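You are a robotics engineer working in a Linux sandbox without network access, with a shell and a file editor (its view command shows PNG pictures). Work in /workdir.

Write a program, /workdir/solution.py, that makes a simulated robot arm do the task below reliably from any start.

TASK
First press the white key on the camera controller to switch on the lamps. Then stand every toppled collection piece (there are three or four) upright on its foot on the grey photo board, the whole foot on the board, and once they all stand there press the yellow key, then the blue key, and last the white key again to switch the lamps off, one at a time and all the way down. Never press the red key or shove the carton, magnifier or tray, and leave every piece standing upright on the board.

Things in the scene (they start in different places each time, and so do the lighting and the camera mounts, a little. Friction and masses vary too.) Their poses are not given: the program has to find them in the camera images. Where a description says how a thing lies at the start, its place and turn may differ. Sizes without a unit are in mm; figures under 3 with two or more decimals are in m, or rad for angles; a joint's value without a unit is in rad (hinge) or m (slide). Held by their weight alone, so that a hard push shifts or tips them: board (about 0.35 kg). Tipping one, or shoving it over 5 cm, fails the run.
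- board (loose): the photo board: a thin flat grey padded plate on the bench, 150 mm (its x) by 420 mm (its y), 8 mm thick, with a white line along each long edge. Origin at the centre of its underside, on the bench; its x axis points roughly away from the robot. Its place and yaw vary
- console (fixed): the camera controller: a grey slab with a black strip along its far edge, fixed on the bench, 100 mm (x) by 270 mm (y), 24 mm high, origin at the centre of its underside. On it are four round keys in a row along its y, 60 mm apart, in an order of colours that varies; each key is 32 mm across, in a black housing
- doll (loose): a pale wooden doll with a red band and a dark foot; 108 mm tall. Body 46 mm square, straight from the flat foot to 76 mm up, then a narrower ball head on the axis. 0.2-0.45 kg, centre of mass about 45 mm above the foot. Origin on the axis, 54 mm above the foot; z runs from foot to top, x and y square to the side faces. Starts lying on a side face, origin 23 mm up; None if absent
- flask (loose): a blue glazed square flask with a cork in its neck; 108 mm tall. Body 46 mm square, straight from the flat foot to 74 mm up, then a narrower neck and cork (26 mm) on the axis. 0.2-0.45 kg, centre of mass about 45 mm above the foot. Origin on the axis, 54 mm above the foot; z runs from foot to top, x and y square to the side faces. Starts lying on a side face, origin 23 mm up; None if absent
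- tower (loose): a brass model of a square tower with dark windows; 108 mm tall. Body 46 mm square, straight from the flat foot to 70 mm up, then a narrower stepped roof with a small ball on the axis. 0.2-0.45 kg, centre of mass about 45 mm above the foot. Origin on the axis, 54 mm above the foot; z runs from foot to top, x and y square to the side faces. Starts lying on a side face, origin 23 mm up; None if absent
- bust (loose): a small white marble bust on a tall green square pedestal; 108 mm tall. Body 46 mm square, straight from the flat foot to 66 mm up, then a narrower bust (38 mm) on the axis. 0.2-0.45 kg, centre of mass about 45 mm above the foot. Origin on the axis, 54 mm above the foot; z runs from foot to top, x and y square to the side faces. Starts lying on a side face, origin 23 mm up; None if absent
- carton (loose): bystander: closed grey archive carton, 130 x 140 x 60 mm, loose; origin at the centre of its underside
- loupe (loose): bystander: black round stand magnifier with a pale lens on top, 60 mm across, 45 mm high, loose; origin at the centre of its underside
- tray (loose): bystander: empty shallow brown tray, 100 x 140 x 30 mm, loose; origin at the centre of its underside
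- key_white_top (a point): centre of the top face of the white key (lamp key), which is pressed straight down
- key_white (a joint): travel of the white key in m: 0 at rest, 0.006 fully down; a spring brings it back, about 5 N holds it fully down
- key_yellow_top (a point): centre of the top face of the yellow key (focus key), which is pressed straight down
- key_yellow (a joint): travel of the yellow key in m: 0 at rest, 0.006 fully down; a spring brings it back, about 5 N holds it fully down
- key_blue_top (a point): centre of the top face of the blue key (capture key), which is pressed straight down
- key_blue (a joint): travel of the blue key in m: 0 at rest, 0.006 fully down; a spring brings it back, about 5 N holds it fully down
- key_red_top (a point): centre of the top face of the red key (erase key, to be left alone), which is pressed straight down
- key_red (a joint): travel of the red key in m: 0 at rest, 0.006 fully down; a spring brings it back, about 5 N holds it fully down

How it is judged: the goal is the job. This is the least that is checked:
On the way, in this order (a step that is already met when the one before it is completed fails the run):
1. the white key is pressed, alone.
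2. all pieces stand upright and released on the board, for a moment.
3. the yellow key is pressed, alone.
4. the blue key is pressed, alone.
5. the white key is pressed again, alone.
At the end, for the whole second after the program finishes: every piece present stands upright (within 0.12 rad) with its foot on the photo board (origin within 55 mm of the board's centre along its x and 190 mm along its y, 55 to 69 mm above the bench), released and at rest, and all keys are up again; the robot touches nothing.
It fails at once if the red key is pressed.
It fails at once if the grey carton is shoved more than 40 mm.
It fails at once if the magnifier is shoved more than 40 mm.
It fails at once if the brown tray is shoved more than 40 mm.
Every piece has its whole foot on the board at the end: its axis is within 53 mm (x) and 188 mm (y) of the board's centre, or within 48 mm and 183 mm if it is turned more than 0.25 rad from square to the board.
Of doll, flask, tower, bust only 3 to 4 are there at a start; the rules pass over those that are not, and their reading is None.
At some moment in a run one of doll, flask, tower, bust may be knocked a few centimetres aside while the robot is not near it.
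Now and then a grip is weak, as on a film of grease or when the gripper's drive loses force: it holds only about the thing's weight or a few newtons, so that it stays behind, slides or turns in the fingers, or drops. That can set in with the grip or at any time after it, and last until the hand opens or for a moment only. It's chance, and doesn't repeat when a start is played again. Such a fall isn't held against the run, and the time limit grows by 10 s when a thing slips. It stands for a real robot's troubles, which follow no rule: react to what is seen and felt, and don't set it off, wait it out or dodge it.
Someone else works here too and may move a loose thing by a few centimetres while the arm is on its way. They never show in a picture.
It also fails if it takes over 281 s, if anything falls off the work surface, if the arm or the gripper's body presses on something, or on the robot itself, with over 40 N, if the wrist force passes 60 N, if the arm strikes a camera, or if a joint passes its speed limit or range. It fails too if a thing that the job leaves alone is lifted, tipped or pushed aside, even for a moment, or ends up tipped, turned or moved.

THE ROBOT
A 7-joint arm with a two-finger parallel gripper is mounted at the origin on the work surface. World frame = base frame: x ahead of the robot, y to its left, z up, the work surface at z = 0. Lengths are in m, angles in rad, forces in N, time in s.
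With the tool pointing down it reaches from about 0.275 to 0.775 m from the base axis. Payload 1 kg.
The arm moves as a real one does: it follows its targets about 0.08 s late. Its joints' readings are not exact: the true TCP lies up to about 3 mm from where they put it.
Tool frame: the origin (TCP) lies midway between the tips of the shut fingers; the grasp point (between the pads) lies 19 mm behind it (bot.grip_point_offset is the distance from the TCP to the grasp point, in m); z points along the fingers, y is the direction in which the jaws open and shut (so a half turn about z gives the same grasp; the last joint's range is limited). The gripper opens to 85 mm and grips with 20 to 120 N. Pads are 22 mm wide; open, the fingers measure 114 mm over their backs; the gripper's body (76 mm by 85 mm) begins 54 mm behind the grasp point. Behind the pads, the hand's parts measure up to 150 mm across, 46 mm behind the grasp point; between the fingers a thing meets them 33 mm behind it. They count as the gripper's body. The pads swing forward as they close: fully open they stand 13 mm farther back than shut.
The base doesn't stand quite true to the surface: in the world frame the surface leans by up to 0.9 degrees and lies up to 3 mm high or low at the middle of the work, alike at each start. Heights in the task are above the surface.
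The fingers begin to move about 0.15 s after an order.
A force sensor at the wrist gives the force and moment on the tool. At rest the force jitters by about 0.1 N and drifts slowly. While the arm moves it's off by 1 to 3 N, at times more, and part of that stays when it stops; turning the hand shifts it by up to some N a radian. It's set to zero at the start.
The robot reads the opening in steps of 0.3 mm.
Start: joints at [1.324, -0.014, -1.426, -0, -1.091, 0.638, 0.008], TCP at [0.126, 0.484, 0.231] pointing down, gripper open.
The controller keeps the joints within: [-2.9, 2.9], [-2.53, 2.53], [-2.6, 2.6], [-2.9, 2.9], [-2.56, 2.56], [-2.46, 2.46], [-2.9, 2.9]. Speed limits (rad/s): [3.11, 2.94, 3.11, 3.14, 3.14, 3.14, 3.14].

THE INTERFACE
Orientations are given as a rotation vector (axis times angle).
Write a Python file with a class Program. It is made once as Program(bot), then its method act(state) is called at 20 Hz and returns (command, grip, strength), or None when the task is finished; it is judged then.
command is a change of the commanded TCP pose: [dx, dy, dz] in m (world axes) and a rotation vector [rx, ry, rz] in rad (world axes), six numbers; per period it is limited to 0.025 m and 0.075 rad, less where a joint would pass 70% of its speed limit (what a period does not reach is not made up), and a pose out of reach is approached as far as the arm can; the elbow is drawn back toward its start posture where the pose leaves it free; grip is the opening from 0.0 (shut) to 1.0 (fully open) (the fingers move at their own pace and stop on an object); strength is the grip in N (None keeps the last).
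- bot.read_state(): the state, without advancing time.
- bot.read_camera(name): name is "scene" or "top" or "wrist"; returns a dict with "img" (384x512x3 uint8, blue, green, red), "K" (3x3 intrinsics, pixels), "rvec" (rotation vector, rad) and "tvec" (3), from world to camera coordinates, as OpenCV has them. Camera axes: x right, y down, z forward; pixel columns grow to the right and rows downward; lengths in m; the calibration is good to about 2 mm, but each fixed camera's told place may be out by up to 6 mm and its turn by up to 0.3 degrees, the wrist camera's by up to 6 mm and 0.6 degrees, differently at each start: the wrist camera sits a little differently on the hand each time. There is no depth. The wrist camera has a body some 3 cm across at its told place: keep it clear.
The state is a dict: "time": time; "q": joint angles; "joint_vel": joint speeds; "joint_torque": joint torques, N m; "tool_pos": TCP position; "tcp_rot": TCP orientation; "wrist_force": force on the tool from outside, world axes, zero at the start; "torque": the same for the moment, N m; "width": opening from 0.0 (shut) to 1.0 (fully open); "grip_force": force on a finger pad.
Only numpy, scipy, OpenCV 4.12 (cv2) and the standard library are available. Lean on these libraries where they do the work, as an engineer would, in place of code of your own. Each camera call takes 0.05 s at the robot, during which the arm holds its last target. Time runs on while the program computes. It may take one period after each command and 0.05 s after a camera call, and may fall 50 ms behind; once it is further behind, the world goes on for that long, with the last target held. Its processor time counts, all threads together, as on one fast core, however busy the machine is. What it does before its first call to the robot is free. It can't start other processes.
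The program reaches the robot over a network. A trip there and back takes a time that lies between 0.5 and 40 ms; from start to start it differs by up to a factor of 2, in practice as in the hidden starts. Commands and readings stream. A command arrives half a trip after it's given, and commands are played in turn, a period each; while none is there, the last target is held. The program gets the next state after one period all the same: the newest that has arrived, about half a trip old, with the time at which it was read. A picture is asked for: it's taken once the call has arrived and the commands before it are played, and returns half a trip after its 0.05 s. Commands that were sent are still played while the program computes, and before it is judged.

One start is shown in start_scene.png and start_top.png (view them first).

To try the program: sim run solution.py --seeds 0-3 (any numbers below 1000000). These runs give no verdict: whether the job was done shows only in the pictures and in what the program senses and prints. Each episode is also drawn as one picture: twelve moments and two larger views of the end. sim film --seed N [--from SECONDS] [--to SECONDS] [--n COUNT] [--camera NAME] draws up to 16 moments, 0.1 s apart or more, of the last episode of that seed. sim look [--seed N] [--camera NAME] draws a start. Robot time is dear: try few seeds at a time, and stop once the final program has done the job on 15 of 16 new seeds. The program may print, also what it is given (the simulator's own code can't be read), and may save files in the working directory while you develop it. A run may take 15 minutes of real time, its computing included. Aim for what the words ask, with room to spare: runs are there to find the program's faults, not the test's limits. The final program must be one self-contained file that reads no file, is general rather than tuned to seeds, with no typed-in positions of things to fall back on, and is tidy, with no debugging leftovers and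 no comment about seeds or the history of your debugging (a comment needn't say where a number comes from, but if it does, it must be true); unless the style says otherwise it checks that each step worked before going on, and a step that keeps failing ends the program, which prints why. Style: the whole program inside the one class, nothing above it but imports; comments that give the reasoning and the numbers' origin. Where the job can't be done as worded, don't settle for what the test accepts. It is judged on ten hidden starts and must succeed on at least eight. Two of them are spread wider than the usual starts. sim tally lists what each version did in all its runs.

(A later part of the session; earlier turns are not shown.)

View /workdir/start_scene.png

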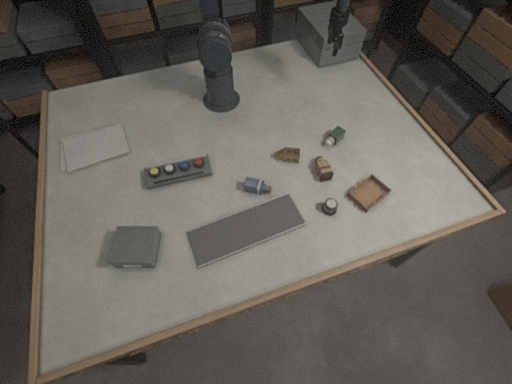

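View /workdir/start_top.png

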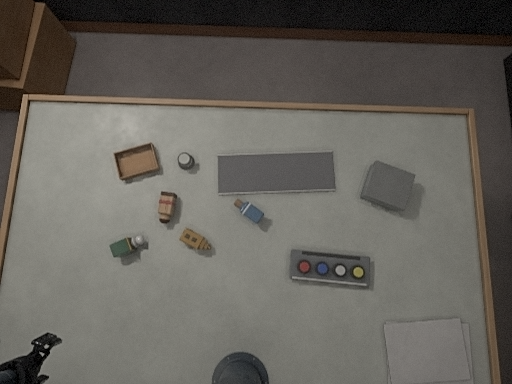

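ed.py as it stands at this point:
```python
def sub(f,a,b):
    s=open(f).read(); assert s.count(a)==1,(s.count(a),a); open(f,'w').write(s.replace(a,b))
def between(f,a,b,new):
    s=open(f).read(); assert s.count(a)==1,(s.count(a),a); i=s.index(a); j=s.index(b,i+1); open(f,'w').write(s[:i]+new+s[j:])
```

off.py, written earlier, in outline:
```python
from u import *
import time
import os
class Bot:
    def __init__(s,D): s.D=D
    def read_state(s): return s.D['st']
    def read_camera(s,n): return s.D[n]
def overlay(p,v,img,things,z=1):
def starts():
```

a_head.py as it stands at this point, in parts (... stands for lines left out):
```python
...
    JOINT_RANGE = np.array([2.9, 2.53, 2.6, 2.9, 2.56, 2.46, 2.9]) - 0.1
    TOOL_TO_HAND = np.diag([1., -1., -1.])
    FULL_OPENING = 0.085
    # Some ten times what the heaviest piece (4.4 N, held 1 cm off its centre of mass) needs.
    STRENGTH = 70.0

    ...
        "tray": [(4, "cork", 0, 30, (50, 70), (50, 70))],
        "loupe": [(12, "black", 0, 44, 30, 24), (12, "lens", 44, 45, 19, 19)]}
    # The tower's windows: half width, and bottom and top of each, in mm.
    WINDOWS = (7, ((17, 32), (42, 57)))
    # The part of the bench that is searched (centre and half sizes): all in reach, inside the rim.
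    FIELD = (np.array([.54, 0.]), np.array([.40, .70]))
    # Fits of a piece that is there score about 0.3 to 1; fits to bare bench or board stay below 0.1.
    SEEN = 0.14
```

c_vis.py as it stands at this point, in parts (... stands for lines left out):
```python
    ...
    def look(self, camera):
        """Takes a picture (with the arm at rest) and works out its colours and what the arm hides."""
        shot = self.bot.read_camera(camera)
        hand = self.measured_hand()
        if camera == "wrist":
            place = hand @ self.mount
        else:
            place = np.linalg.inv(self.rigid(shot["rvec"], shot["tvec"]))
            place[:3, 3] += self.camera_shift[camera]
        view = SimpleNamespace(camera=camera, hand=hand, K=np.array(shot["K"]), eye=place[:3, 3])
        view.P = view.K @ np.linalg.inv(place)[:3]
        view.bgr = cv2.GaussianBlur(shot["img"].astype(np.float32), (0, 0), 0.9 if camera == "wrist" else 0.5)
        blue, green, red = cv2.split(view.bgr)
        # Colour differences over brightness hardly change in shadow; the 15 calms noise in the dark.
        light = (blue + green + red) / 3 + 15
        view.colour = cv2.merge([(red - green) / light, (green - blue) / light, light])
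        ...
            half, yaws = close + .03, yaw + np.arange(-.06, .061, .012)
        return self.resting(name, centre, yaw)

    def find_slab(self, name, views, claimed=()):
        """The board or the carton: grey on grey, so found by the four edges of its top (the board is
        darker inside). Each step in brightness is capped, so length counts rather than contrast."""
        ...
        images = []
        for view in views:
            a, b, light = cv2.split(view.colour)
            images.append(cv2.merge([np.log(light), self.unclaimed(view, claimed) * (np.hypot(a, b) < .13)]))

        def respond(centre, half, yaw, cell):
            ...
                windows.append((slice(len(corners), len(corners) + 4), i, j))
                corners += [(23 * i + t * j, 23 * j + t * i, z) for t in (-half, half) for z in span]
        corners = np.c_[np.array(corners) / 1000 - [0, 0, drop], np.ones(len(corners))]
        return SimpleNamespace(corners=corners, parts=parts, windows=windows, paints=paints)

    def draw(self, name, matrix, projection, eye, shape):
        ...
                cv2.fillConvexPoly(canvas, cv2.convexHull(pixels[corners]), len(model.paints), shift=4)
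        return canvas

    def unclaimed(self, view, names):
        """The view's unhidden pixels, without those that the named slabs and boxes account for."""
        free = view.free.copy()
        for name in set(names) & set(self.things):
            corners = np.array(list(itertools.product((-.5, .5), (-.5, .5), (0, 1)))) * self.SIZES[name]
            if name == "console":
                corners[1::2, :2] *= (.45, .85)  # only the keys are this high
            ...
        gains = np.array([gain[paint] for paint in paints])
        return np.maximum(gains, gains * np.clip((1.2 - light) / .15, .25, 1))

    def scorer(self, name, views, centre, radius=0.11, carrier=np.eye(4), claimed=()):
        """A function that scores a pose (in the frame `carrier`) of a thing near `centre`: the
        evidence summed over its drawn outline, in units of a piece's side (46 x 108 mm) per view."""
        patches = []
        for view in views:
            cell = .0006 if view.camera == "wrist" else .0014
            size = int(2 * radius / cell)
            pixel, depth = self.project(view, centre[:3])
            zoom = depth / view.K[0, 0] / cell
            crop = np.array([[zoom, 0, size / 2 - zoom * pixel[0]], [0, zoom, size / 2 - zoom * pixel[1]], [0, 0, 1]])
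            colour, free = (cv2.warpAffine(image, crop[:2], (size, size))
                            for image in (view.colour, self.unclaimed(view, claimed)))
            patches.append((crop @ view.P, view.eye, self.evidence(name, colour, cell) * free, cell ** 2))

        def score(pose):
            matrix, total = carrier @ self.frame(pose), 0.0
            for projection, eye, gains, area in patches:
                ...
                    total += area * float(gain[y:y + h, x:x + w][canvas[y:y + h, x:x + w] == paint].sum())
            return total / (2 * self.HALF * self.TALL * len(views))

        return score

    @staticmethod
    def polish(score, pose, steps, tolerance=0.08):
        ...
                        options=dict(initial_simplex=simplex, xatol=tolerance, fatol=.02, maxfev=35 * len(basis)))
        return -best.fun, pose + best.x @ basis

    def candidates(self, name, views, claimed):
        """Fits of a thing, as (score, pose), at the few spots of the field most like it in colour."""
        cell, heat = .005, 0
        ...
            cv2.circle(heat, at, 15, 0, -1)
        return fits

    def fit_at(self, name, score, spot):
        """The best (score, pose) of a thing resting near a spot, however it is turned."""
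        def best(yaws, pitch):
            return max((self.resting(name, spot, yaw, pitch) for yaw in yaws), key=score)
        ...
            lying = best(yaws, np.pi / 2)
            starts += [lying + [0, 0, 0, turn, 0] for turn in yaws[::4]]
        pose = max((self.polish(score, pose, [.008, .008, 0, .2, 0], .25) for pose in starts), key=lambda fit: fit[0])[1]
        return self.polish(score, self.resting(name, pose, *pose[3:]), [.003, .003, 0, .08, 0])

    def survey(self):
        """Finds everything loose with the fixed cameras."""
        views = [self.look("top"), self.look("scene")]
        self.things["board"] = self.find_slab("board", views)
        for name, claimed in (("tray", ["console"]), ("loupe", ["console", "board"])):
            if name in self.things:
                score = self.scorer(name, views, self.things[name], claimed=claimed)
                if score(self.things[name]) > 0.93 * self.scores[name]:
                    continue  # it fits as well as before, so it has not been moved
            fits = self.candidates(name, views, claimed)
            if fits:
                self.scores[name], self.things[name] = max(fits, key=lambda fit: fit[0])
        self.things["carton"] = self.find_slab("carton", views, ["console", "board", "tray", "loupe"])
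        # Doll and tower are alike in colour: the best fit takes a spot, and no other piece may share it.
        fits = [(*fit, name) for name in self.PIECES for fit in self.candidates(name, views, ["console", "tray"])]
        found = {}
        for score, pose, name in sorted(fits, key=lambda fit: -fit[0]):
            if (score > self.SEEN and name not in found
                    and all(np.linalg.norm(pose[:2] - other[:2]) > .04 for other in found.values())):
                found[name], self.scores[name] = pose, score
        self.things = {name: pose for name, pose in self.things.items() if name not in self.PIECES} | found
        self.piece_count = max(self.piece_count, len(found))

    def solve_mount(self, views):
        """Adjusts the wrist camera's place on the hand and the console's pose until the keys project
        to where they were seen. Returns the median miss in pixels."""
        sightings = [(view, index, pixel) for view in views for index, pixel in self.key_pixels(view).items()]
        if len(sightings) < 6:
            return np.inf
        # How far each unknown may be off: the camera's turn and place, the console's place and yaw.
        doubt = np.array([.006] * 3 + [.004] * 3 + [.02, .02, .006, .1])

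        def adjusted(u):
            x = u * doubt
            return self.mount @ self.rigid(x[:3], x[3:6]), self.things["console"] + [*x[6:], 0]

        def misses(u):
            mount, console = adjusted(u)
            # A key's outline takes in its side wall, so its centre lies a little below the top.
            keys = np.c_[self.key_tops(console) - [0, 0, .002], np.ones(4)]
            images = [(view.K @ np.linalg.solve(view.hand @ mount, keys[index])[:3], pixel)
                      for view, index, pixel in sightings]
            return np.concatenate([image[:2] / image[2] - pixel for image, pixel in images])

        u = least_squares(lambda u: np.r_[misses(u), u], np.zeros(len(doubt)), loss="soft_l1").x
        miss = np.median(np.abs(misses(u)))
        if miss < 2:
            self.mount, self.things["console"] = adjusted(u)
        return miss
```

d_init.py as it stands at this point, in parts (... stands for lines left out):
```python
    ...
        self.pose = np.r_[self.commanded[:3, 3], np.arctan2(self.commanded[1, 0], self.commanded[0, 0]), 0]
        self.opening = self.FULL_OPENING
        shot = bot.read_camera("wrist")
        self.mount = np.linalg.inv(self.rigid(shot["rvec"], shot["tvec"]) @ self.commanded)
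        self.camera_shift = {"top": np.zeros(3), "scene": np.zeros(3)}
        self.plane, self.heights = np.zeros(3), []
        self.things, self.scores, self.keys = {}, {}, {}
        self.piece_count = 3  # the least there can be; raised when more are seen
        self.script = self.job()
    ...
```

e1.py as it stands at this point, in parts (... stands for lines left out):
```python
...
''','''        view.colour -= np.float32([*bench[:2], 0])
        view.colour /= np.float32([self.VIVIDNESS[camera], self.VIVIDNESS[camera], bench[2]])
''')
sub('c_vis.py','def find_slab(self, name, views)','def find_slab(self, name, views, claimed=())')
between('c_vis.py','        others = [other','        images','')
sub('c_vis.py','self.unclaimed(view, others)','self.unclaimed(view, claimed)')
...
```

```bash
cd /workdir; cat > e_plan.py <<'E'
    # ------------------------------------------------------------------ planning

    def timed(self, waypoints, speed, blend=0.7):
        """One pose per period along the waypoints. Averaging over `blend` seconds rounds the corners
        and eases start and stop, without which the arm overshoots by several mm."""
        waypoints = np.array(waypoints)
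        legs = np.diff(waypoints, axis=0)
        # A radian counts as 0.27 m: at travel speed that turns just below the limit of 1.5 rad/s.
        lengths = np.maximum(np.linalg.norm(legs[:, :3], axis=1), 0.27 * np.linalg.norm(legs[:, 3:], axis=1))
        times = np.r_[0, np.cumsum(lengths / speed + 1e-6)]
        ticks = np.arange(-blend / 2, times[-1] + blend / 2 + self.PERIOD, self.PERIOD)
        poses = np.array([np.interp(ticks, times, column) for column in waypoints.T]).T
        window = np.hanning(int(blend / self.PERIOD) | 1)
        return convolve1d(poses, window / window.sum(), axis=0, mode="nearest")[1:]

    def joint_rate(self, path):
        """The highest joint speed along a path; infinite if the arm can't follow it."""
        q, rate = None, 0.0
        for pose in path[::3]:
            last, q = q, self.joints_for(pose, q)
            if q is None:
                return np.inf
            if last is not None:
                rate = max(rate, np.abs(q - last).max() / (3 * self.PERIOD))
        return rate

    def route(self, start, goal, load=None):
        """A free path, or None. A `load` (its spheres) is kept low and away from things it could harm
        by falling."""
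        spheres = self.hand_spheres(self.opening) if load is None else np.vstack([self.hand_spheres(.046), load])
        speed = self.TRAVEL_SPEED if load is None else self.CARRY_SPEED
        margin = min(.02, self.clearance([start, goal], spheres).min() - .002)
        floor = min(.02, self.headroom([start, goal], spheres).min() - .002)
        options = []
        for lift, out, level in itertools.product((0, .04, .08, .13, .19), (0, .07, -.07, .14, -.14), (False, True)):
            stops = np.array([start, (start + goal) / 2, goal])
            stops[:, 2] = np.maximum(stops[:, 2], min(start[2], goal[2]) + lift)
            stops[1, :2] *= 1 + out / np.linalg.norm(stops[1, :2])
            stops[1, 4] *= not level
            path = self.timed([start, *stops, goal], speed)
            cost = len(path) * self.PERIOD + 3 * lift + abs(out) + 0.1 * level
            if load is not None:
                below = path[::2] * [1, 1, 0, 0, 0]
                cost += 8 * lift + 8 * (.05 - self.clearance(below, np.array([[0, 0, .03, .04]]), ["board"])).sum()
            options.append((cost, path, stops))
        for _, path, stops in sorted(options, key=lambda option: option[0]):
            if self.clearance(path[::2], spheres).min() < margin or self.headroom(path[::2], spheres).min() < floor:
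                continue
            # The controller drops motion beyond about 2.1 rad/s; a far higher rate means a singularity.
            rate = self.joint_rate(path)
            if rate < 4:
                return self.timed([start, *stops, goal], speed / max(1, rate / 1.6), 0.7 * max(1, rate / 1.6))
        return None

    def approach(self, hand):
        """Waypoints in to a grip: a stand-off from which the wrist camera sees the piece, then
        straight down, which sweeps the least room."""
        return np.array([self.backed_off(self.raised(hand, .025), .075), self.raised(hand, .05), hand])

    @staticmethod
    def risk(gap):
        """The cost of a gap, in the same rough unit as seconds; hand and vision err by about 2 mm."""
        return 15 * np.exp(-gap / .003)

    def hold_for(self, side, lean, along, above):
        """A piece's pose in the hand. The grasp point is `along` from its foot and `above` its axis (as
        it lies), the hand leans by `lean` towards the head; side 1 has the camera on the head's side."""
        hold = np.array([0, 0, 0, 0, side * (np.pi / 2 - lean)])
        hold[:3] = ([0, 0, self.bot.grip_point_offset]
                    - self.frame(hold)[:3, :3] @ [-side * above, 0, along - self.CENTRE])
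        return hold

    def best_grip(self, name, piece, holds, costs, thickness):
        """The cheapest free way to take one of several like holds, or None. In a tight spot the hand
        opens less and goes in off centre."""
        bearing = np.arctan2(piece[1], piece[0])
        piece = np.r_[piece[:3], bearing + (piece[3] - bearing + np.pi) % (2 * np.pi) - np.pi, piece[4]]
        centred = np.array([self.hand_for(piece, hold) for hold in holds])
        if self.joints_for(centred[0]) is None:
            return None
        best = None
        for slack, aside in ((.015, 0), (.011, 0), (.008, 0), (.008, .003), (.008, -.003), (.005, 0),
                             (.006, .003), (.006, -.003), (.003, 0)):
            inner = slack - abs(aside)
            if best and best.cost < self.risk(inner):
                break
            hands = centred + np.r_[aside * self.frame(piece)[:3, 1], 0, 0]
            spheres = self.hand_spheres(thickness + 2 * slack)
            gaps = np.minimum(self.clearance(hands, spheres, [name, "board"]),
                              self.clearance(self.raised(hands, .02), spheres, [name, "board"]))
            below = np.minimum(self.headroom(hands, spheres),
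                               self.clearance(hands, spheres, set(self.things) - {"board"}))
            total = np.where((gaps > .002) & (below > .004), costs + self.risk(gaps) + self.risk(inner), np.inf)
            k = np.argmin(total)
            if total[k] < (best.cost if best else np.inf):
                best = SimpleNamespace(cost=total[k], hand=hands[k], hold=holds[k], gap=min(gaps[k], inner),
                                       opening=thickness + 2 * slack)
        if best is None or any(self.joints_for(pose) is None for pose in self.approach(best.hand)):
            return None
        standoff_gap = self.clearance(self.approach(best.hand)[0], self.hand_spheres(best.opening))[0]
        return best if standoff_gap > .005 else None

    def body_grips(self, name, leans):
        """The best grip on a piece's body for each lean and way round, cheapest first."""
        pose, grips = self.things[name], []
        for side, lean in itertools.product((1, -1), leans):
            holds, costs = [], []
            for along, shallow in itertools.product((.052, .060, .044, .034), (0, .006, .012)):
                # The body's top edge must stay 4 mm short of the finger links, 33 mm behind the grasp point.
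                least = self.HALF - (.029 - (self.SHOULDER[name] - along) * np.sin(lean)) / np.cos(lean)
                above = max(least, .006) + shallow
                if above < .021:
                    holds.append(self.hold_for(side, lean, along, above))
                    costs.append(80 * abs(along - .052) + 150 * (above - .006) + 3 * abs(lean - .6))
            if pose[4]:
                pieces = [pose if side > 0 else np.r_[pose[:3], pose[3] + np.pi, -pose[4]]]
            else:
                pieces = [pose + [0, 0, 0, k * np.pi / 2, 0] for k in range(4)]
            grips += [self.best_grip(name, piece, holds, np.array(costs), 2 * self.HALF) for piece in pieces]
        return sorted(filter(None, grips), key=lambda grip: grip.cost)

    def board_spots(self, name):
        """Poses to stand a piece on the board's centre line, with costs. Places 90 mm apart leave room
        for the fingers and 5 cm to spare at the ends. The end far from the waiting pieces is filled
        first, so that nothing is carried over a standing piece. Square to the board is best."""
        board = self.things["board"]
        waiting = [self.on_board(self.things[other])[1] for other in self.unfinished() if other != name]
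        near_end = np.sign(sum(waiting))
        spots = []
        for step, turn in itertools.product(range(-6, 7), np.arange(-10, 11) * np.pi / 8):
            xy = board[:2] + .0225 * step * self.frame(board)[:2, 1]
            cost = 3 * (step % 4 != 2) + 0.3 * (6 + near_end * step) + 0.7 * abs(np.sin(2 * turn))
            spots.append((cost, self.resting(name, xy, board[3] + turn)))
        return spots

    def bench_spots(self, name, hold, pitch):
        """Poses to leave a piece on the bench for another grip, with costs. Head outward at mid reach
        is the easiest to take up again."""
        spots = []
        lowest = self.piece_spheres(name, [0, 0, 0, 0, pitch])[:, 2].min()
        for reach, bearing, turn in itertools.product((.38, .45, .52, .59), np.arange(-.3, 1.11, .175),
                                                      np.arange(-3, 4) * np.pi / 4):
            xy = reach * np.array([np.cos(bearing), np.sin(bearing)])
            cost = 15 * abs(reach - .47) + 3 * max(0, -np.cos(turn) * np.sign(hold[4]))
            if xy[0] > .3:  # nearer in, the parked arm would hide it
                spots.append((cost, np.array([*xy, self.bench(xy) - lowest, bearing + turn, pitch])))
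        return spots

    def best_drop(self, name, hold, start, spots):
        """The cheapest of the spots that the hand can bring a held piece to and leave again, or None."""
        costs, pieces = map(np.array, zip(*spots))
        hands = np.array([self.hand_for(piece, hold) for piece in pieces])
        spheres = self.hand_spheres(self.RELEASE_OPENING)
        # The piece's own room is judged 3 cm up when the board is what it is to rest on.
        on_top = np.array([self.done(piece) for piece in pieces])
        room = self.clearance(hands + np.outer(on_top, [0, 0, .03, 0, 0]), self.piece_spheres(name, hold), [name])
        gaps = np.minimum.reduce([room - .012, self.clearance(hands, spheres, [name]),
                                  self.headroom(hands, spheres) + .005])
        costs = (costs + 3 * self.risk(gaps) + 3 * np.linalg.norm(hands[:, :2] - start[:2], axis=1)
                 + 0.5 * np.abs(hands[:, 3] - start[3])
                 # A hand that leans towards the robot's base has the most reach to spare.
                 + 1.5 * np.sin(hands[:, 4]) * np.cos(hands[:, 3] - np.arctan2(hands[:, 1], hands[:, 0])))
        for k in sorted(np.flatnonzero(gaps > .006), key=costs.__getitem__)[:80]:
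            way = self.approach(hands[k])
            if (all(self.joints_for(pose) is not None for pose in way)
                    and self.clearance(way, spheres, [name]).min() > .006):
                return SimpleNamespace(cost=costs[k], hand=hands[k], piece=pieces[k])
        return None

    def plan_carry(self, name, to_board):
        """The cheapest grip that lets a piece be stood on the board, or else moved to a better place."""
        best, pose = None, self.things[name]
        for grip in self.body_grips(name, (.26, .38, .5, .62, .76, .9) if to_board else (0, .3, .6, 1.1)):
            if best and grip.cost > best.grip_cost + 3:
                break
            pitch = pose[4] * np.sign(grip.hold[4])
            spots = self.board_spots(name) if to_board else self.bench_spots(name, grip.hold, pitch)
            drop = self.best_drop(name, grip.hold, grip.hand, spots)
            if drop is None:
                continue
            # Moving a piece first costs a whole second round.
            grip.grip_cost, grip.cost = grip.cost, grip.cost + drop.cost + (0 if to_board else 14)
            grip.to_board, grip.pull = to_board, None
            if best is None or grip.cost < best.cost:
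                best = grip
        return best

    def plan_pull(self, name):
        """A grip on the narrow head of a hemmed-in lying piece, and a way to drag it clear, or None."""
        pose = self.things[name]
        if not pose[4]:
            return None
        grips = [self.best_grip(name, np.r_[pose[:3], pose[3] + (side < 0) * np.pi, side * pose[4]],
                                [self.hold_for(side, 0, .093, .002)], np.zeros(1), .036) for side in (1, -1)]
        best, best_room = None, self.clearance(pose, self.piece_spheres(name, np.zeros(5)), [name])[0] + .01
        for grip, heading, length in itertools.product(filter(None, grips), np.arange(-4, 5) * np.pi / 8, (.05, .08)):
            pull = length * np.array([np.cos(pose[3] + heading), np.sin(pose[3] + heading), 0, 0, 0])
            path = np.linspace(grip.hand, grip.hand + pull, 9)
            room = self.clearance(path, self.piece_spheres(name, grip.hold), [name])
            worth = room[-1] - .006 * abs(heading) - .1 * length  # pulled lengthwise it swings least
            if (worth > best_room and room.min() > min(room[0] - .001, .006)
                    and self.clearance(path, self.hand_spheres(grip.opening), [name, "board"]).min() > .002
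                    and self.joints_for(path[-1]) is not None):
                best, best_room = SimpleNamespace(**vars(grip), pull=pull), worth
                best.cost += 12
        return best

    def plan(self, name):
        """The best thing to do next with a piece, or None."""
        direct = self.plan_carry(name, True)
        if direct and direct.gap > .004:
            return direct
        options = [direct, self.plan_carry(name, False), self.plan_pull(name)]
        return min(filter(None, options), key=lambda option: option.cost, default=None)

    # ------------------------------------------------------------------ motion

    def command_to(self, pose):
        target = self.frame(pose)
        turn = Rotation.from_matrix(target[:3, :3] @ self.commanded[:3, :3].T).as_rotvec()
        command = np.r_[target[:3, 3] - self.commanded[:3, 3], turn]
        self.pose, self.commanded = np.array(pose), target
        return command

    def wait(self, seconds):
        for _ in range(round(seconds / self.PERIOD)):
            yield np.zeros(6)

    def lag(self):
        """The command that would take the hand from where it is to where it should be."""
        hand = self.measured_hand()
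        return np.r_[self.commanded[:3, 3] - hand[:3, 3],
                     Rotation.from_matrix(self.commanded[:3, :3] @ hand[:3, :3].T).as_rotvec()]

    def settle(self):
        """Waits, in free air, for the arm to arrive. If it never does, the controller has dropped part
        of a move, and that part is sent again."""
        for tick in range(24):
            yield np.zeros(6)
            miss = np.linalg.norm(self.lag() * [1, 1, 1, .1, .1, .1])
            if tick >= 2 and miss < (.0015 if tick < 8 else .003):
                return
        yield from [self.lag() / 12] * 12
        yield from self.wait(0.4)

    def move(self, waypoints, speed, blend=0.5, guard=np.inf):
        """Follows waypoints. Returns False, and stops, if the wrist force changes by more than `guard`."""
        force = np.array(self.state["wrist_force"])
        for pose in self.timed([self.pose, *waypoints], speed, blend):
            yield self.command_to(pose)
            if np.linalg.norm(self.state["wrist_force"] - force) > guard:
                yield self.command_to(self.raised(self.pose, .002 - self.lag()[2]))
                return False
        return True

    def travel(self, goal, load=None):
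        """Goes to a pose by a free route. Returns whether there was one."""
        path = self.route(self.pose, goal, load)
        if path is None:
            return False
        for pose in path:
            yield self.command_to(pose)
        yield from self.settle()
        return True

    def go(self, goal):
        """Travels with an empty hand, climbing out first if there is no route from here."""
        for _ in range(3):
            if (yield from self.travel(goal)):
                return
            yield from self.move([self.raised(self.pose, .06)], .15)
            yield from self.move([self.pose * [1, 1, 1, 1, .6]], .15)
        raise self.Failed(f"no free way to {goal[:3].round(2)}")

    def feel_down(self, depth, force):
        """Creeps down until something pushes back with `force`, then takes back the overshoot. Returns
        whether that happened, and the (height, upward force) readings. Contact stiffens by about
        15 N/mm and the arm reacts some 0.15 s late, so 8 mm/s adds less than 20 N."""
        readings = []
        for pose in self.timed([self.pose, self.raised(self.pose, -depth)], .008, 0.25):
            yield self.command_to(pose)
            readings.append((self.state["tool_pos"][2], self.state["wrist_force"][2]))
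            if readings[-1][1] - np.median([up for _, up in readings[:10]]) > force:
                yield self.command_to(self.raised(self.pose, .0008))
                return True, np.array(readings)
        return False, np.array(readings)

    def set_fingers(self, opening):
        """Orders an opening and waits until the fingers have stopped."""
        self.opening = opening
        yield from self.wait(0.25)
        for _ in range(15):
            before = self.width()
            yield from self.wait(0.1)
            if abs(self.width() - before) < .0005:
                return

E
cat > f_job.py <<'E'
    # ------------------------------------------------------------------ the job

    def job(self):
        views = [self.look("top"), self.look("scene")]
        consoles = [self.find_console(view) for view in views]
        self.things["console"] = consoles[0]
        self.keys = self.key_order(views[0])
        self.align_cameras(consoles)
        self.survey()
        yield from self.calibrate()
        self.align_cameras(consoles)
        yield from self.press("white")
        # A piece may be knocked at any time, so all are checked before each key and at the end.
        for key in ("yellow", "blue", "white"):
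            yield from self.stand_all()
            yield from self.press(key)
        yield from self.stand_all()
        print(f"Done at {self.state['time']:.0f} s: {self.piece_count} pieces stand on the board.")

    def align_cameras(self, consoles):
        """Shifts the fixed cameras so that the console, as each first saw it, is where it is now known
        to be. More than their stated errors can explain would be a wrong sighting, and is ignored."""
        for camera, seen in zip(("top", "scene"), consoles):
            shift = (self.things["console"] - seen)[:3]
            if np.linalg.norm(shift) < .035:
                self.camera_shift[camera] = shift

    def calibrate(self):
        """Looks at the keys with the hand turned and tilted in different ways. An error in the wrist
        camera's told place turns with the hand while the keys stay put, so both can be solved for."""
        views = []
        for turn, pitch in ((1.2, -.45), (0, 0), (-1.2, -.45), (-.6, 0), (.6, 0), (1.2, 0)):
            x, y, z = self.key_tops(self.things["console"]).mean(axis=0)
            if (yield from self.travel(self.backed_off(np.array([x, y, z, np.arctan2(y, x) + turn, pitch]), .13))):
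                views.append(self.look("wrist"))
                if len(views) >= 3 and self.solve_mount(views):
                    return
        raise self.Failed("the wrist camera can't make out the keys")

    def press(self, key):
        """Presses a key to its stop with the shut fingertips."""
        self.opening = 0.0
        for _ in range(2):
            console = self.things["console"]
            top = np.r_[self.key_tops(console)[self.keys[key]], console[3], 0]
            yield from self.go(self.raised(top, .04))
            yield from self.move([self.raised(top, .008)], .06)
            yield from self.settle()
            # Nearly twice the 5 N that holds a key down.
            stopped, readings = yield from self.feel_down(.021, 9)
            yield from self.wait(0.3)
            yield from self.move([self.raised(top, .04)], .1)
            # A key gives against its spring over the last 6 mm; its housing would not.
            height, force = readings[:, 0] - readings[-1, 0], readings[:, 1]
            sprung, free = force[(height > .001) & (height < .004)], force[height > .007][-8:]
            if stopped and len(sprung) and len(free) and np.median(sprung) - np.median(free) > 1:
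                self.note_bench(top, readings[-1, 0] + .006 - self.KEY_HEIGHT, .002)
                return
            yield from self.calibrate()
        raise self.Failed(f"the {key} key does not go down")

    def done(self, pose):
        """Whether a piece stands on the board, 8 mm inside the limits for any turn of its foot."""
        return not pose[4] and np.all(np.abs(self.on_board(pose)) < (.040, .175))

    def unfinished(self):
        return [name for name in self.PIECES if name in self.things and not self.done(self.things[name])]

    def all_standing(self):
        return not self.unfinished() and len(set(self.PIECES) & set(self.things)) >= self.piece_count

    def stand_all(self):
        """Works until a survey shows every piece standing on the board."""
        self.survey()
        tries, idle = dict.fromkeys(self.PIECES, 0), 0
        while not self.all_standing():
            if idle >= 3:
                raise self.Failed("a piece can't be found")
            yield from self.go(self.PARK)
            self.survey()
            names = [name for name in self.unfinished() if tries[name] < 6]
            if self.unfinished() and not names:
                raise self.Failed(f"six tries did not stand up the {' and the '.join(self.unfinished())}")
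            idle = 0 if names else idle + 1
            if names:
                # The easiest first: taking it away makes room round the others.
                grips = {name: self.body_grips(name, (.26, .62)) for name in names}
                name = min(names, key=lambda name: 4 * tries[name] + (grips[name][0].cost if grips[name] else 15))
                tries[name] += 1
                trouble = yield from self.handle(name)
                if trouble:
                    print(f"{self.state['time']:.0f} s, {name}: {trouble}")

    def handle(self, name):
        """One go at a piece. Returns what went wrong, if anything; the hand ends empty and clear."""
        grip = yield from self.aim(name)
        if grip is None:
            return "no safe grip seen"
        standoff, over, hand = self.approach(grip.hand)
        self.opening = grip.opening
        yield from self.move([over], .12)
        yield from self.settle()
        # In a tight spot go slowly enough to stop if a finger lands on something.
        if not (yield from self.move([hand], .06 if grip.gap > .006 else .014, guard=9)):
            yield from self.move([over, standoff], .1)
            return "a finger met something on the way in"
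        yield from self.settle()
        yield from self.set_fingers(0.0)
        if not (.036 if grip.pull is None else .015) < self.width() < .052:
            yield from self.let_go(grip.opening)
            return "the fingers did not close on it"
        if grip.pull is not None:
            free = yield from self.move([hand + grip.pull], .04, guard=12)
            yield from self.let_go(grip.opening)
            del self.things[name]
            return None if free else "it stuck while being pulled clear"
        del self.things[name]
        return (yield from self.carry(name, grip))

    def aim(self, name):
        """Brings the hand to a stand-off from which a fresh close look confirms the plan. Returns it."""
        grip = self.plan(name)
        for _ in range(4):
            if grip:
                self.opening, goal = grip.opening, self.approach(grip.hand)[0]
            else:  # a close look from above may show room that the fixed cameras can't
                x, y, z = self.things[name][:3]
                goal = np.array([x, y, z + .13, np.arctan2(y, x), 0])
            if not (yield from self.travel(goal)):
                return None
            self.check_moved()
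            if not self.look_closely(name):
                return None
            planned, grip = grip, self.plan(name)
            if grip is None and planned is None:
                return None
            if grip and np.all(np.abs(self.approach(grip.hand)[0] - self.pose) < (.03, .03, .03, .25, .2)):
                return grip
        return None

    def carry(self, name, grip):
        """Lifts a gripped piece and sets it down. Its place in the fingers is looked at after every
        move; if it has slid or turned, the setting down is planned again for how it is now held."""
        hold, drop = grip.hold, None
        yield from self.move([self.raised(self.pose, .065)], .12 if grip.gap > .006 else .06)
        yield from self.wait(0.1)
        for attempt in range(9):
            seen = self.look_at_load(name, hold)
            if seen is None:
                break
            if drop is None or seen is not hold or self.check_moved():
                hold = seen
                drop = yield from self.bring(name, hold, grip.to_board and attempt < 6)
                if drop is None:
                    break
                continue
            yield from self.move([self.raised(drop.hand, .009 if hold is grip.hold else .014)], .05, guard=9)
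            yield from self.wait(0.15)
            touched, readings = yield from self.feel_down(.024, 5)
            seen = self.look_at_load(name, hold)
            # A piece topples at 0.47 rad (half its width over the height of its centre of mass).
            if seen is None or drop.piece[4] or abs(self.pose[4] + seen[4]) < .2:
                if touched and seen is grip.hold:
                    self.note_bench(drop.piece, self.bench(drop.piece) + readings[-1, 0] - drop.hand[2], .004)
                yield from self.let_go(self.RELEASE_OPENING)
                self.things[name] = drop.piece
                return None if hold is grip.hold else "it slipped in the fingers and was set down as it hung"
            yield from self.move([self.raised(drop.hand, .035)], .08)
        if self.width() > .01:  # still something in the fingers: lower it rather than drop it
            yield from self.feel_down(self.headroom(self.pose, self.hand_spheres(self.width()))[0] - .004, 4)
        yield from self.let_go(grip.opening)
        return "lost hold of it"

    def bring(self, name, hold, to_board):
        """Carries a piece to just above a place for it: upright on the board if the hold allows,
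        else lying on the bench, else on the bench as it hangs. Returns the place, or None."""
        choices = [self.board_spots(name)] if to_board and abs(hold[4]) < 1.4 else []
        for pitch in (np.copysign(np.pi / 2, hold[4]), hold[4]):
            if abs(pitch - hold[4]) < 1.2:
                choices.append(self.bench_spots(name, hold, pitch))
        for spots in choices:
            for _ in range(3):
                drop = self.best_drop(name, hold, self.pose, spots)
                if drop is None:
                    break
                if (yield from self.travel(self.raised(drop.hand, .03), self.piece_spheres(name, hold))):
                    return drop
                spots = [spot for spot in spots if spot[1][3] != drop.piece[3]]
        return None

    def let_go(self, opening):
        """Opens, slowly at first so that the piece can settle between the pads, and backs away."""
        for self.opening in self.width() + np.linspace(0, .006, 6):
            yield np.zeros(6)
        yield from self.set_fingers(max(opening, self.opening))
        yield from self.move(self.approach(self.pose)[1::-1], .14)
E
cat > e3.py <<'E'
from ed import *
sub('a_head.py','((17, 32), (42, 57))','((14, 29), (39, 54))')
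sub('a_head.py','''    # Some ten times''','''    RELEASE_OPENING = 0.074
    TRAVEL_SPEED, CARRY_SPEED = 0.36, 0.27
    # Drawn in beside the base, the arm hides none of the work from the fixed cameras.
    PARK = np.array([.24, .23, .20, .75, 0])
    # Some ten times''')
between('a_head.py','    # Fits of a piece that','\n\n','''    # In its better view a piece that is there scores about 0.4 to 1; bench and board stay near 0.
    SEEN = 0.25''')
f='c_vis.py'
sub(f,'''        hand = self.measured_hand()
        if camera == "wrist":
            place = hand @ self.mount
        else:
            place = np.linalg.inv(self.rigid(shot["rvec"], shot["tvec"]))
''','''        place = np.linalg.inv(self.rigid(shot["rvec"], shot["tvec"]))
        if camera == "wrist":
            hand = place @ np.linalg.inv(self.told_mount)
            place = hand @ self.mount
        else:
            hand = self.measured_hand()
''')
sub('d_init.py','self.mount = np','self.mount = self.told_mount = np')
sub(f,'''Returns the median miss in pixels."""''','''Returns whether they then do, to within a pixel."""''')
sub(f,'            return np.inf\n','            return False\n')
between(f,'        miss = np.median','        return miss','''        if np.median(np.abs(misses(u))) > 1:
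            return False
        self.mount, self.things["console"] = adjusted(u)
''')
sub(f,'        return miss\n','        return True\n')
between(f,'        def score(pose):','        return score\n','''        def score(pose, combine=np.mean):
            matrix, totals = carrier @ self.frame(pose), []
            for projection, eye, gains, area in patches:
                canvas = self.draw(name, matrix, projection, eye, gains.shape[1:])
                x, y, w, h = cv2.boundingRect(canvas)
                box = np.s_[y:y + h, x:x + w]
                totals.append(area * sum(gain[box][canvas[box] == paint].sum() for paint, gain in enumerate(gains, 1)))
            return float(combine(totals)) / (2 * self.HALF * self.TALL)

''')
sub(f,'carrier=np.eye(4), claimed=()):','carrier=np.eye(4)):')
sub(f,'''        patches = []
''','''        patches = []
''')
sub(f,'''            colour, free = (cv2.warpAffine(image, crop[:2], (size, size))
                            for image in (view.colour, self.unclaimed(view, claimed)))''','''            colour, free = (cv2.warpAffine(image, crop[:2], (size, size))
                            for image in (view.colour, self.unclaimed(view, name)))''')
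between(f,'    def unclaimed','            corners = np.array(list','''    def unclaimed(self, view, sought):
        """The view's unhidden pixels, without those of the things that `sought` could be taken for."""
        free = view.free.copy()
        names = {"board": [], "carton": ["console", "board", "tray", "loupe"], "tray": ["console"],
                 "loupe": ["console", "board"]}.get(sought, ["console", "tray"])
        if view.camera == "wrist" and sought not in self.things:
            return free  # a piece in the hand is in front of them all
        for name in set(names) & set(self.things):
''')
sub(f,'def find_slab(self, name, views, claimed=())','def find_slab(self, name, views)')
sub(f,'self.unclaimed(view, claimed) * (np','self.unclaimed(view, name) * (np')
between(f,'    def candidates','    def fit_at','''    def candidates(self, name, views, area, count):
        """Fits of a thing, as (score in the better view, pose), best first, at up to `count` spots of
        an area that are most like it in colour."""
        cell, heat = .005, 0
        paint = self.models[name].main_paint
        for view in views:
            image = cv2.merge([view.colour, self.unclaimed(view, name)])
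            flat, to_world = self.flatten(view, image, *area, 0, .035, cell)
            heat = heat + np.maximum(self.evidence(name, flat[..., :3], cell)[paint], 0) * flat[..., 3]
        heat = cv2.blur(heat, ({"tray": 19, "loupe": 13}.get(name, 9),) * 2)
        fits = []
        for _ in range(count):
            _, value, _, at = cv2.minMaxLoc(heat)
            if value < 0.12:
                break
            spot = to_world @ [*at, 1]
            score = self.scorer(name, views, spot)
            pose = self.fit_at(name, score, spot)
            fits.append((score(pose), score(pose, max), pose))
            cv2.circle(heat, at, 13, 0, -1)
        return [fit[1:] for fit in sorted(fits, key=lambda fit: -fit[0])]

''')
sub(f,'The best (score, pose) of','The best pose of')
sub(f,'[.003, .003, 0, .08, 0])\n','[.003, .003, 0, .08, 0])[1]\n')
sub(f,'''        return SimpleNamespace(corners=corners, parts=parts, windows=windows, paints=paints)''','''        tallest = max(self.SHAPES[name], key=lambda part: part[3] - part[2])
        return SimpleNamespace(corners=corners, parts=parts, windows=windows, paints=paints,
                               main_paint=paints.index(tallest[1]))''')
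between(f,'    def survey','    def solve_mount','''    def survey(self):
        """Finds everything loose with the fixed cameras."""
        views = [self.look("top"), self.look("scene")]
        self.things["board"] = self.find_slab("board", views)
        for name, count in (("tray", 2), ("loupe", 6)):  # shadows are as dark as the loupe
            if name in self.things:
                self.follow(name, views)
                continue
            fits = self.candidates(name, views, self.FIELD, count)
            if fits and fits[0][0] > self.SEEN:
                self.things[name] = fits[0][1]
        self.things["carton"] = self.find_slab("carton", views)
        # Doll and tower are alike in colour: the best fit takes a spot, and no other piece may share it.
        fits = [(*fit, name) for name in self.PIECES for fit in self.candidates(name, views, self.FIELD, 3)]
        found = {}
        for score, pose, name in sorted(fits, key=lambda fit: -fit[0]):
            if (score > self.SEEN and name not in found
                    and all(np.linalg.norm(pose[:2] - other[:2]) > .04 for other in found.values())):
                found[name] = pose
        self.things = {name: pose for name, pose in self.things.items() if name not in self.PIECES} | found
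        self.piece_count = max(self.piece_count, len(found))

    def follow(self, name, views):
        """Updates a thing if it now fits clearly better somewhere nearby. Returns whether it does."""
        last = self.things[name]
        for value, pose in self.candidates(name, views, (last, np.full(2, .12)), 2)[:1]:
            score = self.scorer(name, views, (pose + last) / 2, .14)
            if value > self.SEEN and score(last) < 0.85 * score(pose) - .03:
                self.things[name] = pose
                return True
        return False

    def check_moved(self):
        """Checks with the fixed cameras whether the board or anything near the hand has been moved."""
        views = [self.look("top"), self.look("scene")]
        board = self.find_slab("board", views)
        moved = [np.any(np.abs(board - self.things["board"])[[0, 1, 3]] > (.008, .008, .04))]
        if moved[0]:
            self.things["board"] = board
        moved += [self.follow(name, views) for name in self.models
                  if name in self.things and np.linalg.norm((self.things[name] - self.pose)[:2]) < .25]
        return any(moved)

    def look_closely(self, name):
        """Refines a piece and its neighbours with the wrist camera. Returns whether the piece shows."""
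        view, last = self.look("wrist"), self.things[name]
        fits = self.candidates(name, [view], (last, np.full(2, .09)), 2)
        if not fits or fits[0][0] < self.SEEN:
            return False
        self.things[name] = fits[0][1]
        # A small difference is the fixed cameras' error in this spot, which the neighbours share.
        error = (self.things[name] - last) * [1, 1, 0, 0, 0]
        for other in set(self.models) & set(self.things) - {name}:
            pose = self.things[other] + error * (np.linalg.norm(error) < .01)
            if other in self.PIECES and self.visible_share(view, other, pose) > .6:
                score, refined = self.polish(self.scorer(other, [view], pose), pose, [.003, .003, 0, .06, 0])
                if score > self.SEEN and np.linalg.norm((refined - pose)[:2]) < .01:
                    pose = refined
            self.things[other] = pose
        return True

    def look_at_load(self, name, hold):
        """A piece's pose in the fingers: `hold` itself if it has not slipped, None if it is gone.
        Between the pads it can only slide in their plane and turn about the jaw axis."""
        if self.width() < .01:
            return None
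        view = self.look("wrist")
        grasp = np.array([0, 0, self.bot.grip_point_offset])
        score = self.scorer(name, [view], self.transform(view.hand, grasp[None])[0], carrier=view.hand)
        fits = []
        for turn in (0, -.4, .4, -.8, .8, -1.3, 1.3):
            start = np.r_[grasp + self.frame([0, 0, 0, 0, turn])[:3, :3] @ (hold[:3] - grasp), 0, hold[4] + turn]
            fits.append(self.polish(score, start, [.005, 0, -.005, 0, .12]))
        value, seen = max(fits, key=lambda fit: fit[0])
        if value < 0.1:
            return None
        slipped = np.any(np.abs(seen - hold)[[0, 2, 4]] > (.006, .006, .1)) and score(hold) < .93 * value
        return seen if slipped else hold

''')
sub('d_init.py','self.things, self.scores, self.keys = {}, {}, {}','self.things, self.keys = {}, {}')
E
python3 e3.py; cat a_head.py d_init.py f_job.py <(echo) e_plan.py c_vis.py b_geo.py | sed -e :a -e '/^\n*$/{$d;N;ba' -e '}' > solution.py; mkdir -p old; mv a_head.py d_init.py f_job.py e_plan.py c_vis.py b_geo.py e[123].py old
cat > pl.py <<'E'
from off import *
for D in starts():
    p=Program(Bot(D)); V=[p.look('top'),p.look('scene')];C=[p.find_console(v) for v in V];p.things['console']=C[0];p.align_cameras(C);p.survey()
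    print('---',p.unfinished())
    x,y,z=p.key_tops(C[0]).mean(0);a=p.pose
    for turn,pitch in ((1.2,-.45),(0,0),(-1.2,-.45)):
        b=p.backed_off(np.array([x,y,z,np.arctan2(y,x)+turn,pitch]),.13);r=p.route(a,b);print(None if r is None else len(r)/20,end=' ');a=b if r is not None else a
    print()
    while p.unfinished():
        t=time.time();G={n:p.body_grips(n,(.26,.62)) for n in p.unfinished()};n=min(G,key=lambda n:G[n][0].cost if G[n] else 15);t1=time.time()
        g=p.plan(n);t2=time.time();pose=p.things[n]
        if g is None: print(n,'NONE',p.things.pop(n));continue
        r0=p.route(p.PARK,p.approach(g.hand)[0]);del p.things[n]
        if g.pull is not None: print(n,'pull',g.pull);p.things[n]=pose+g.pull;continue
        d=p.best_drop(n,g.hold,g.hand,p.board_spots(n) if g.to_board else p.bench_spots(n,g.hold,np.sign(g.hold[4])*np.pi/2))
        r=p.route(p.raised(g.hand,.065),p.raised(d.hand,.03),p.piece_spheres(n,g.hold));p.things[n]=d.piece if d.piece[4]>=0 else d.piece*[1,1,1,1,-1]+[0,0,0,np.pi,0]
        r2=p.route(p.approach(d.hand)[0],p.PARK)
        print(n,g.to_board,'cost %.1f gap %.4f op %.3f'%(g.cost,g.gap,g.opening),g.hand.round(2),d.hand.round(2),p.on_board(d.piece)[1].round(3),[None if x is None else len(x)/20 for x in (r0,r,r2)],'t %.2f %.2f %.2f'%(t1-t,t2-t1,time.time()-t2))
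E
timeout 300 python3 pl.py
```

```text
--- ['doll', 'flask', 'tower', 'bust']
3.0 2.1 2.1 
doll True cost 2.5 gap 0.0150 op 0.076 [0.51 0.46 0.01 1.97 0.62] [ 0.65 -0.3   0.05  0.14 -0.95] -0.135 [1.85, 3.95, 2.55] t 0.10 0.34 0.08
tower True cost 3.2 gap 0.0150 op 0.076 [ 0.62  0.15  0.01 -0.66 -0.62] [ 0.63 -0.23  0.05  1.71  0.95] -0.045 [2.1, 4.55, 2.25] t 0.07 0.43 0.08
flask True cost 5.7 gap 0.0106 op 0.068 [ 0.42  0.12  0.02 -0.46  0.38] [ 0.62 -0.13  0.05 -1.04 -1.19] 0.045 [1.7, 2.6, 3.15] t 0.05 0.43 0.08
bust True cost 2.7 gap 0.0150 op 0.076 [ 0.41  0.03  0.02 -0.04  0.76] [ 0.61 -0.04  0.05 -0.26 -0.81] 0.135 [1.6, 2.35, 2.1] t 0.01 0.26 0.08
--- ['flask', 'tower', 'bust']
3.8 2.1 2.1 
tower True cost 1.2 gap 0.0150 op 0.076 [ 0.52  0.    0.01 -2.03 -0.62] [ 0.66 -0.28  0.05 -2.86  0.95] -0.135 [2.85, 2.5, 3.55] t 0.07 0.37 0.07
bust True cost 3.2 gap 0.0150 op 0.076 [ 0.53  0.33  0.01 -2.21  0.62] [ 0.66 -0.2   0.05 -1.69 -0.95] -0.045 [3.0, 3.0, 2.9] t 0.05 0.41 0.07
flask True cost 2.4 gap 0.0150 op 0.076 [ 0.62  0.24  0.01 -1.65  0.62] [ 0.69 -0.02  0.05 -0.12 -0.95] 0.135 [2.6, None, 3.7] t 0.02 0.42 0.62
--- ['doll', 'tower', 'bust']
3.35 2.15 2.1 
doll True cost 1.2 gap 0.0150 op 0.076 [ 0.48  0.07  0.01 -1.39 -0.62] [ 0.69 -0.26  0.05 -3.07  0.95] -0.135 [2.4, 3.0, 3.65] t 0.07 0.35 0.07
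bust True cost 3.4 gap 0.0150 op 0.076 [ 0.48  0.28  0.01 -0.08 -0.62] [ 0.68 -0.18  0.05  1.65  0.95] -0.045 [2.0, 4.85, 2.3] t 0.05 0.59 0.07
tower True cost 1.8 gap 0.0150 op 0.076 [ 0.61  0.19  0.01 -0.71  0.62] [ 0.67  0.01  0.05  0.08 -0.95] 0.135 [1.9, 6.65, 1.95] t 0.02 0.39 0.12
--- ['doll', 'flask', 'bust']
3.05 2.0 2.0 
flask True cost 0.9 gap 0.0150 op 0.076 [0.5  0.3  0.01 0.87 0.62] [ 0.72 -0.11  0.05 -0.07 -0.95] -0.135 [1.85, 5.25, 2.2] t 0.05 0.15 0.07
doll True cost 3.2 gap 0.0150 op 0.076 [ 0.57  0.12  0.01 -0.68 -0.62] [ 0.71 -0.03  0.05  1.5   0.95] -0.045 [2.15, 4.25, 2.15] t 0.04 0.42 0.08
bust True cost 2.4 gap 0.0150 op 0.076 [0.39 0.16 0.01 0.31 0.62] [ 0.73  0.17  0.05  0.32 -0.95] 0.135 [1.5, 5.0, 2.0] t 0.01 0.22 0.07
--- ['doll', 'flask', 'tower', 'bust']
2.95 2.05 2.0 
doll True cost 3.0 gap 0.0150 op 0.076 [ 0.46  0.5   0.01  0.11 -0.62] [ 0.69 -0.22  0.05  1.47  0.95] -0.135 [1.8, 4.3, 2.4] t 0.19 0.43 0.08
flask True cost 2.5 gap 0.0150 op 0.076 [ 0.54  0.11  0.01  0.86 -0.62] [ 0.7  -0.13  0.05  1.47  0.95] -0.045 [1.7, 2.4, 2.3] t 0.16 0.52 0.07
tower True cost 9.2 gap 0.0072 op 0.062 [ 0.54  0.28  0.02 -0.41  0.5 ] [ 0.71 -0.03  0.03 -0.89 -1.07] 0.045 [1.7, 2.35, 3.25] t 0.13 0.61 0.07
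bust True cost 4.2 gap 0.0080 op 0.062 [ 0.61  0.33  0.01  2.49 -0.62] [0.73 0.05 0.05 2.64 0.95] 0.135 [2.75, 2.3, 2.3] t 0.03 0.37 0.07
--- ['doll', 'flask', 'tower', 'bust']
3.55 1.95 1.95 
flask True cost 1.1 gap 0.0150 op 0.076 [ 0.47  0.44  0.01 -0.5   0.62] [ 0.68 -0.14  0.05 -0.14 -0.95] -0.135 [1.75, 8.35, 2.2] t 0.10 0.36 0.11
bust True cost 3.4 gap 0.0150 op 0.076 [0.43 0.05 0.02 1.85 0.76] [ 0.69 -0.05  0.05 -0.53 -0.81] -0.045 [1.75, 6.3, 2.7] t 0.07 0.41 0.07
tower True cost 3.9 gap 0.0150 op 0.076 [ 0.47  0.25  0.01 -1.67  0.62] [ 0.7   0.03  0.05 -0.53 -0.95] 0.045 [2.6, 2.65, 3.1] t 0.05 0.41 0.07
doll True cost 3.2 gap 0.0150 op 0.076 [0.59 0.26 0.01 0.91 0.5 ] [ 0.72  0.12  0.05 -0.53 -1.07] 0.135 [1.8, 4.4, 3.3] t 0.03 0.26 0.08
--- ['doll', 'flask', 'tower', 'bust']
3.45 2.05 2.05 
bust True cost 2.2 gap 0.0150 op 0.076 [0.41 0.43 0.01 0.97 0.62] [ 0.67 -0.19  0.05  0.47 -0.95] -0.135 [1.9, 3.3, 2.35] t 0.09 0.14 0.07
flask True cost 3.6 gap 0.0150 op 0.076 [ 0.51  0.26  0.01 -0.76 -0.62] [ 0.66 -0.12  0.05  1.65  0.95] -0.045 [2.25, 4.4, 2.15] t 0.08 0.42 0.07
doll True cost 3.2 gap 0.0150 op 0.076 [ 0.45 -0.04  0.01  1.44 -0.62] [ 0.65 -0.03  0.05  1.65  0.95] 0.045 [2.95, 2.4, 2.0] t 0.05 0.36 0.07
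tower True cost 4.2 gap 0.0128 op 0.076 [0.64 0.29 0.02 2.38 0.76] [ 0.65  0.07  0.05 -0.32 -0.81] 0.135 [2.1, 6.85, 2.5] t 0.03 0.47 0.08
--- ['doll', 'flask', 'tower', 'bust']
3.35 2.05 2.05 
flask True cost 2.4 gap 0.0150 op 0.076 [ 0.44  0.46  0.01 -2.04  0.62] [ 0.65 -0.33  0.05 -1.6  -0.95] -0.135 [2.85, 4.05, 2.85] t 0.09 0.31 0.07
tower True cost 3.3 gap 0.0150 op 0.076 [0.46 0.02 0.01 2.79 0.62] [ 0.66 -0.23  0.05 -0.42 -0.95] -0.045 [2.3, None, 4.75] t 0.06 0.27 0.87
bust True cost 4.4 gap 0.0150 op 0.076 [ 0.43  0.22  0.01  0.3  -0.62] [ 0.66 -0.15  0.05  1.54  0.95] 0.045 [1.3, 3.7, 2.2] t 0.04 0.22 0.07
doll True cost 3.9 gap 0.0132 op 0.076 [0.59 0.32 0.01 2.39 0.5 ] [ 0.67 -0.05  0.05 -0.03 -1.07] 0.135 [2.0, None, None] t 0.02 0.45 0.97
--- ['doll', 'flask', 'tower', 'bust']
3.4 2.1 2.1 
doll True cost 1.4 gap 0.0150 op 0.076 [ 0.55  0.17  0.01  1.41 -0.62] [ 0.65 -0.33  0.05  1.44  0.95] -0.135 [2.25, 2.85, 2.55] t 0.09 0.33 0.07
flask True cost 2.3 gap 0.0150 op 0.076 [0.49 0.04 0.01 0.05 0.62] [ 0.68 -0.15  0.05 -0.13 -0.95] 0.045 [1.75, 5.15, 2.2] t 0.06 0.20 0.07
bust True cost 6.4 gap 0.0150 op 0.076 [0.51 0.39 0.01 1.74 0.5 ] [ 0.69 -0.06  0.05 -0.13 -1.07] 0.135 [1.7, 4.15, 5.05] t 0.05 0.41 0.08
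tower True cost 7.9 gap 0.0150 op 0.076 [0.48 0.29 0.02 1.89 0.76] [ 0.67 -0.23  0.05 -0.13 -0.81] -0.045 [1.75, 3.85, 2.4] t 0.02 0.44 0.10
--- ['doll', 'flask', 'tower', 'bust']
3.25 2.15 2.15 
flask True cost 1.5 gap 0.0150 op 0.076 [ 0.54  0.04  0.01 -1.37  0.38] [ 0.65 -0.19  0.05 -1.32 -1.19] -0.135 [2.35, 2.35, 3.15] t 0.21 0.33 0.07
doll True cost 5.6 gap 0.0075 op 0.062 [ 0.6   0.31  0.02 -1.83  0.5 ] [ 0.66 -0.09  0.05 -0.14 -1.07] -0.045 [2.7, None, 2.75] t 0.17 0.64 0.59
tower True cost 4.0 gap 0.0150 op 0.076 [0.52 0.25 0.01 1.35 0.62] [ 0.68 -0.    0.05 -0.53 -0.95] 0.045 [1.65, 5.6, 3.25] t 0.09 0.48 0.07
bust True cost 2.5 gap 0.0150 op 0.076 [ 0.46  0.18  0.01 -0.53  0.62] [ 0.69  0.09  0.05 -0.53 -0.95] 0.135 [1.8, 2.3, 2.9] t 0.02 0.40 0.07
--- ['doll', 'flask', 'bust']
3.4 2.1 2.05 
flask True cost 0.6 gap 0.0150 op 0.076 [0.45 0.14 0.01 0.23 0.62] [ 0.63 -0.13  0.05  0.24 -0.95] -0.135 [1.55, 3.5, 2.1] t 0.05 0.19 0.06
bust True cost 4.2 gap 0.0132 op 0.076 [0.46 0.41 0.01 0.97 0.5 ] [ 0.64 -0.05  0.05 -0.94 -1.07] -0.045 [1.8, 3.45, 3.0] t 0.04 0.32 0.08
doll True cost 2.5 gap 0.0150 op 0.076 [0.52 0.33 0.01 1.19 0.62] [ 0.67  0.15  0.05  1.03 -0.95] 0.135 [1.8, 2.3, 2.2] t 0.02 0.33 0.07
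```

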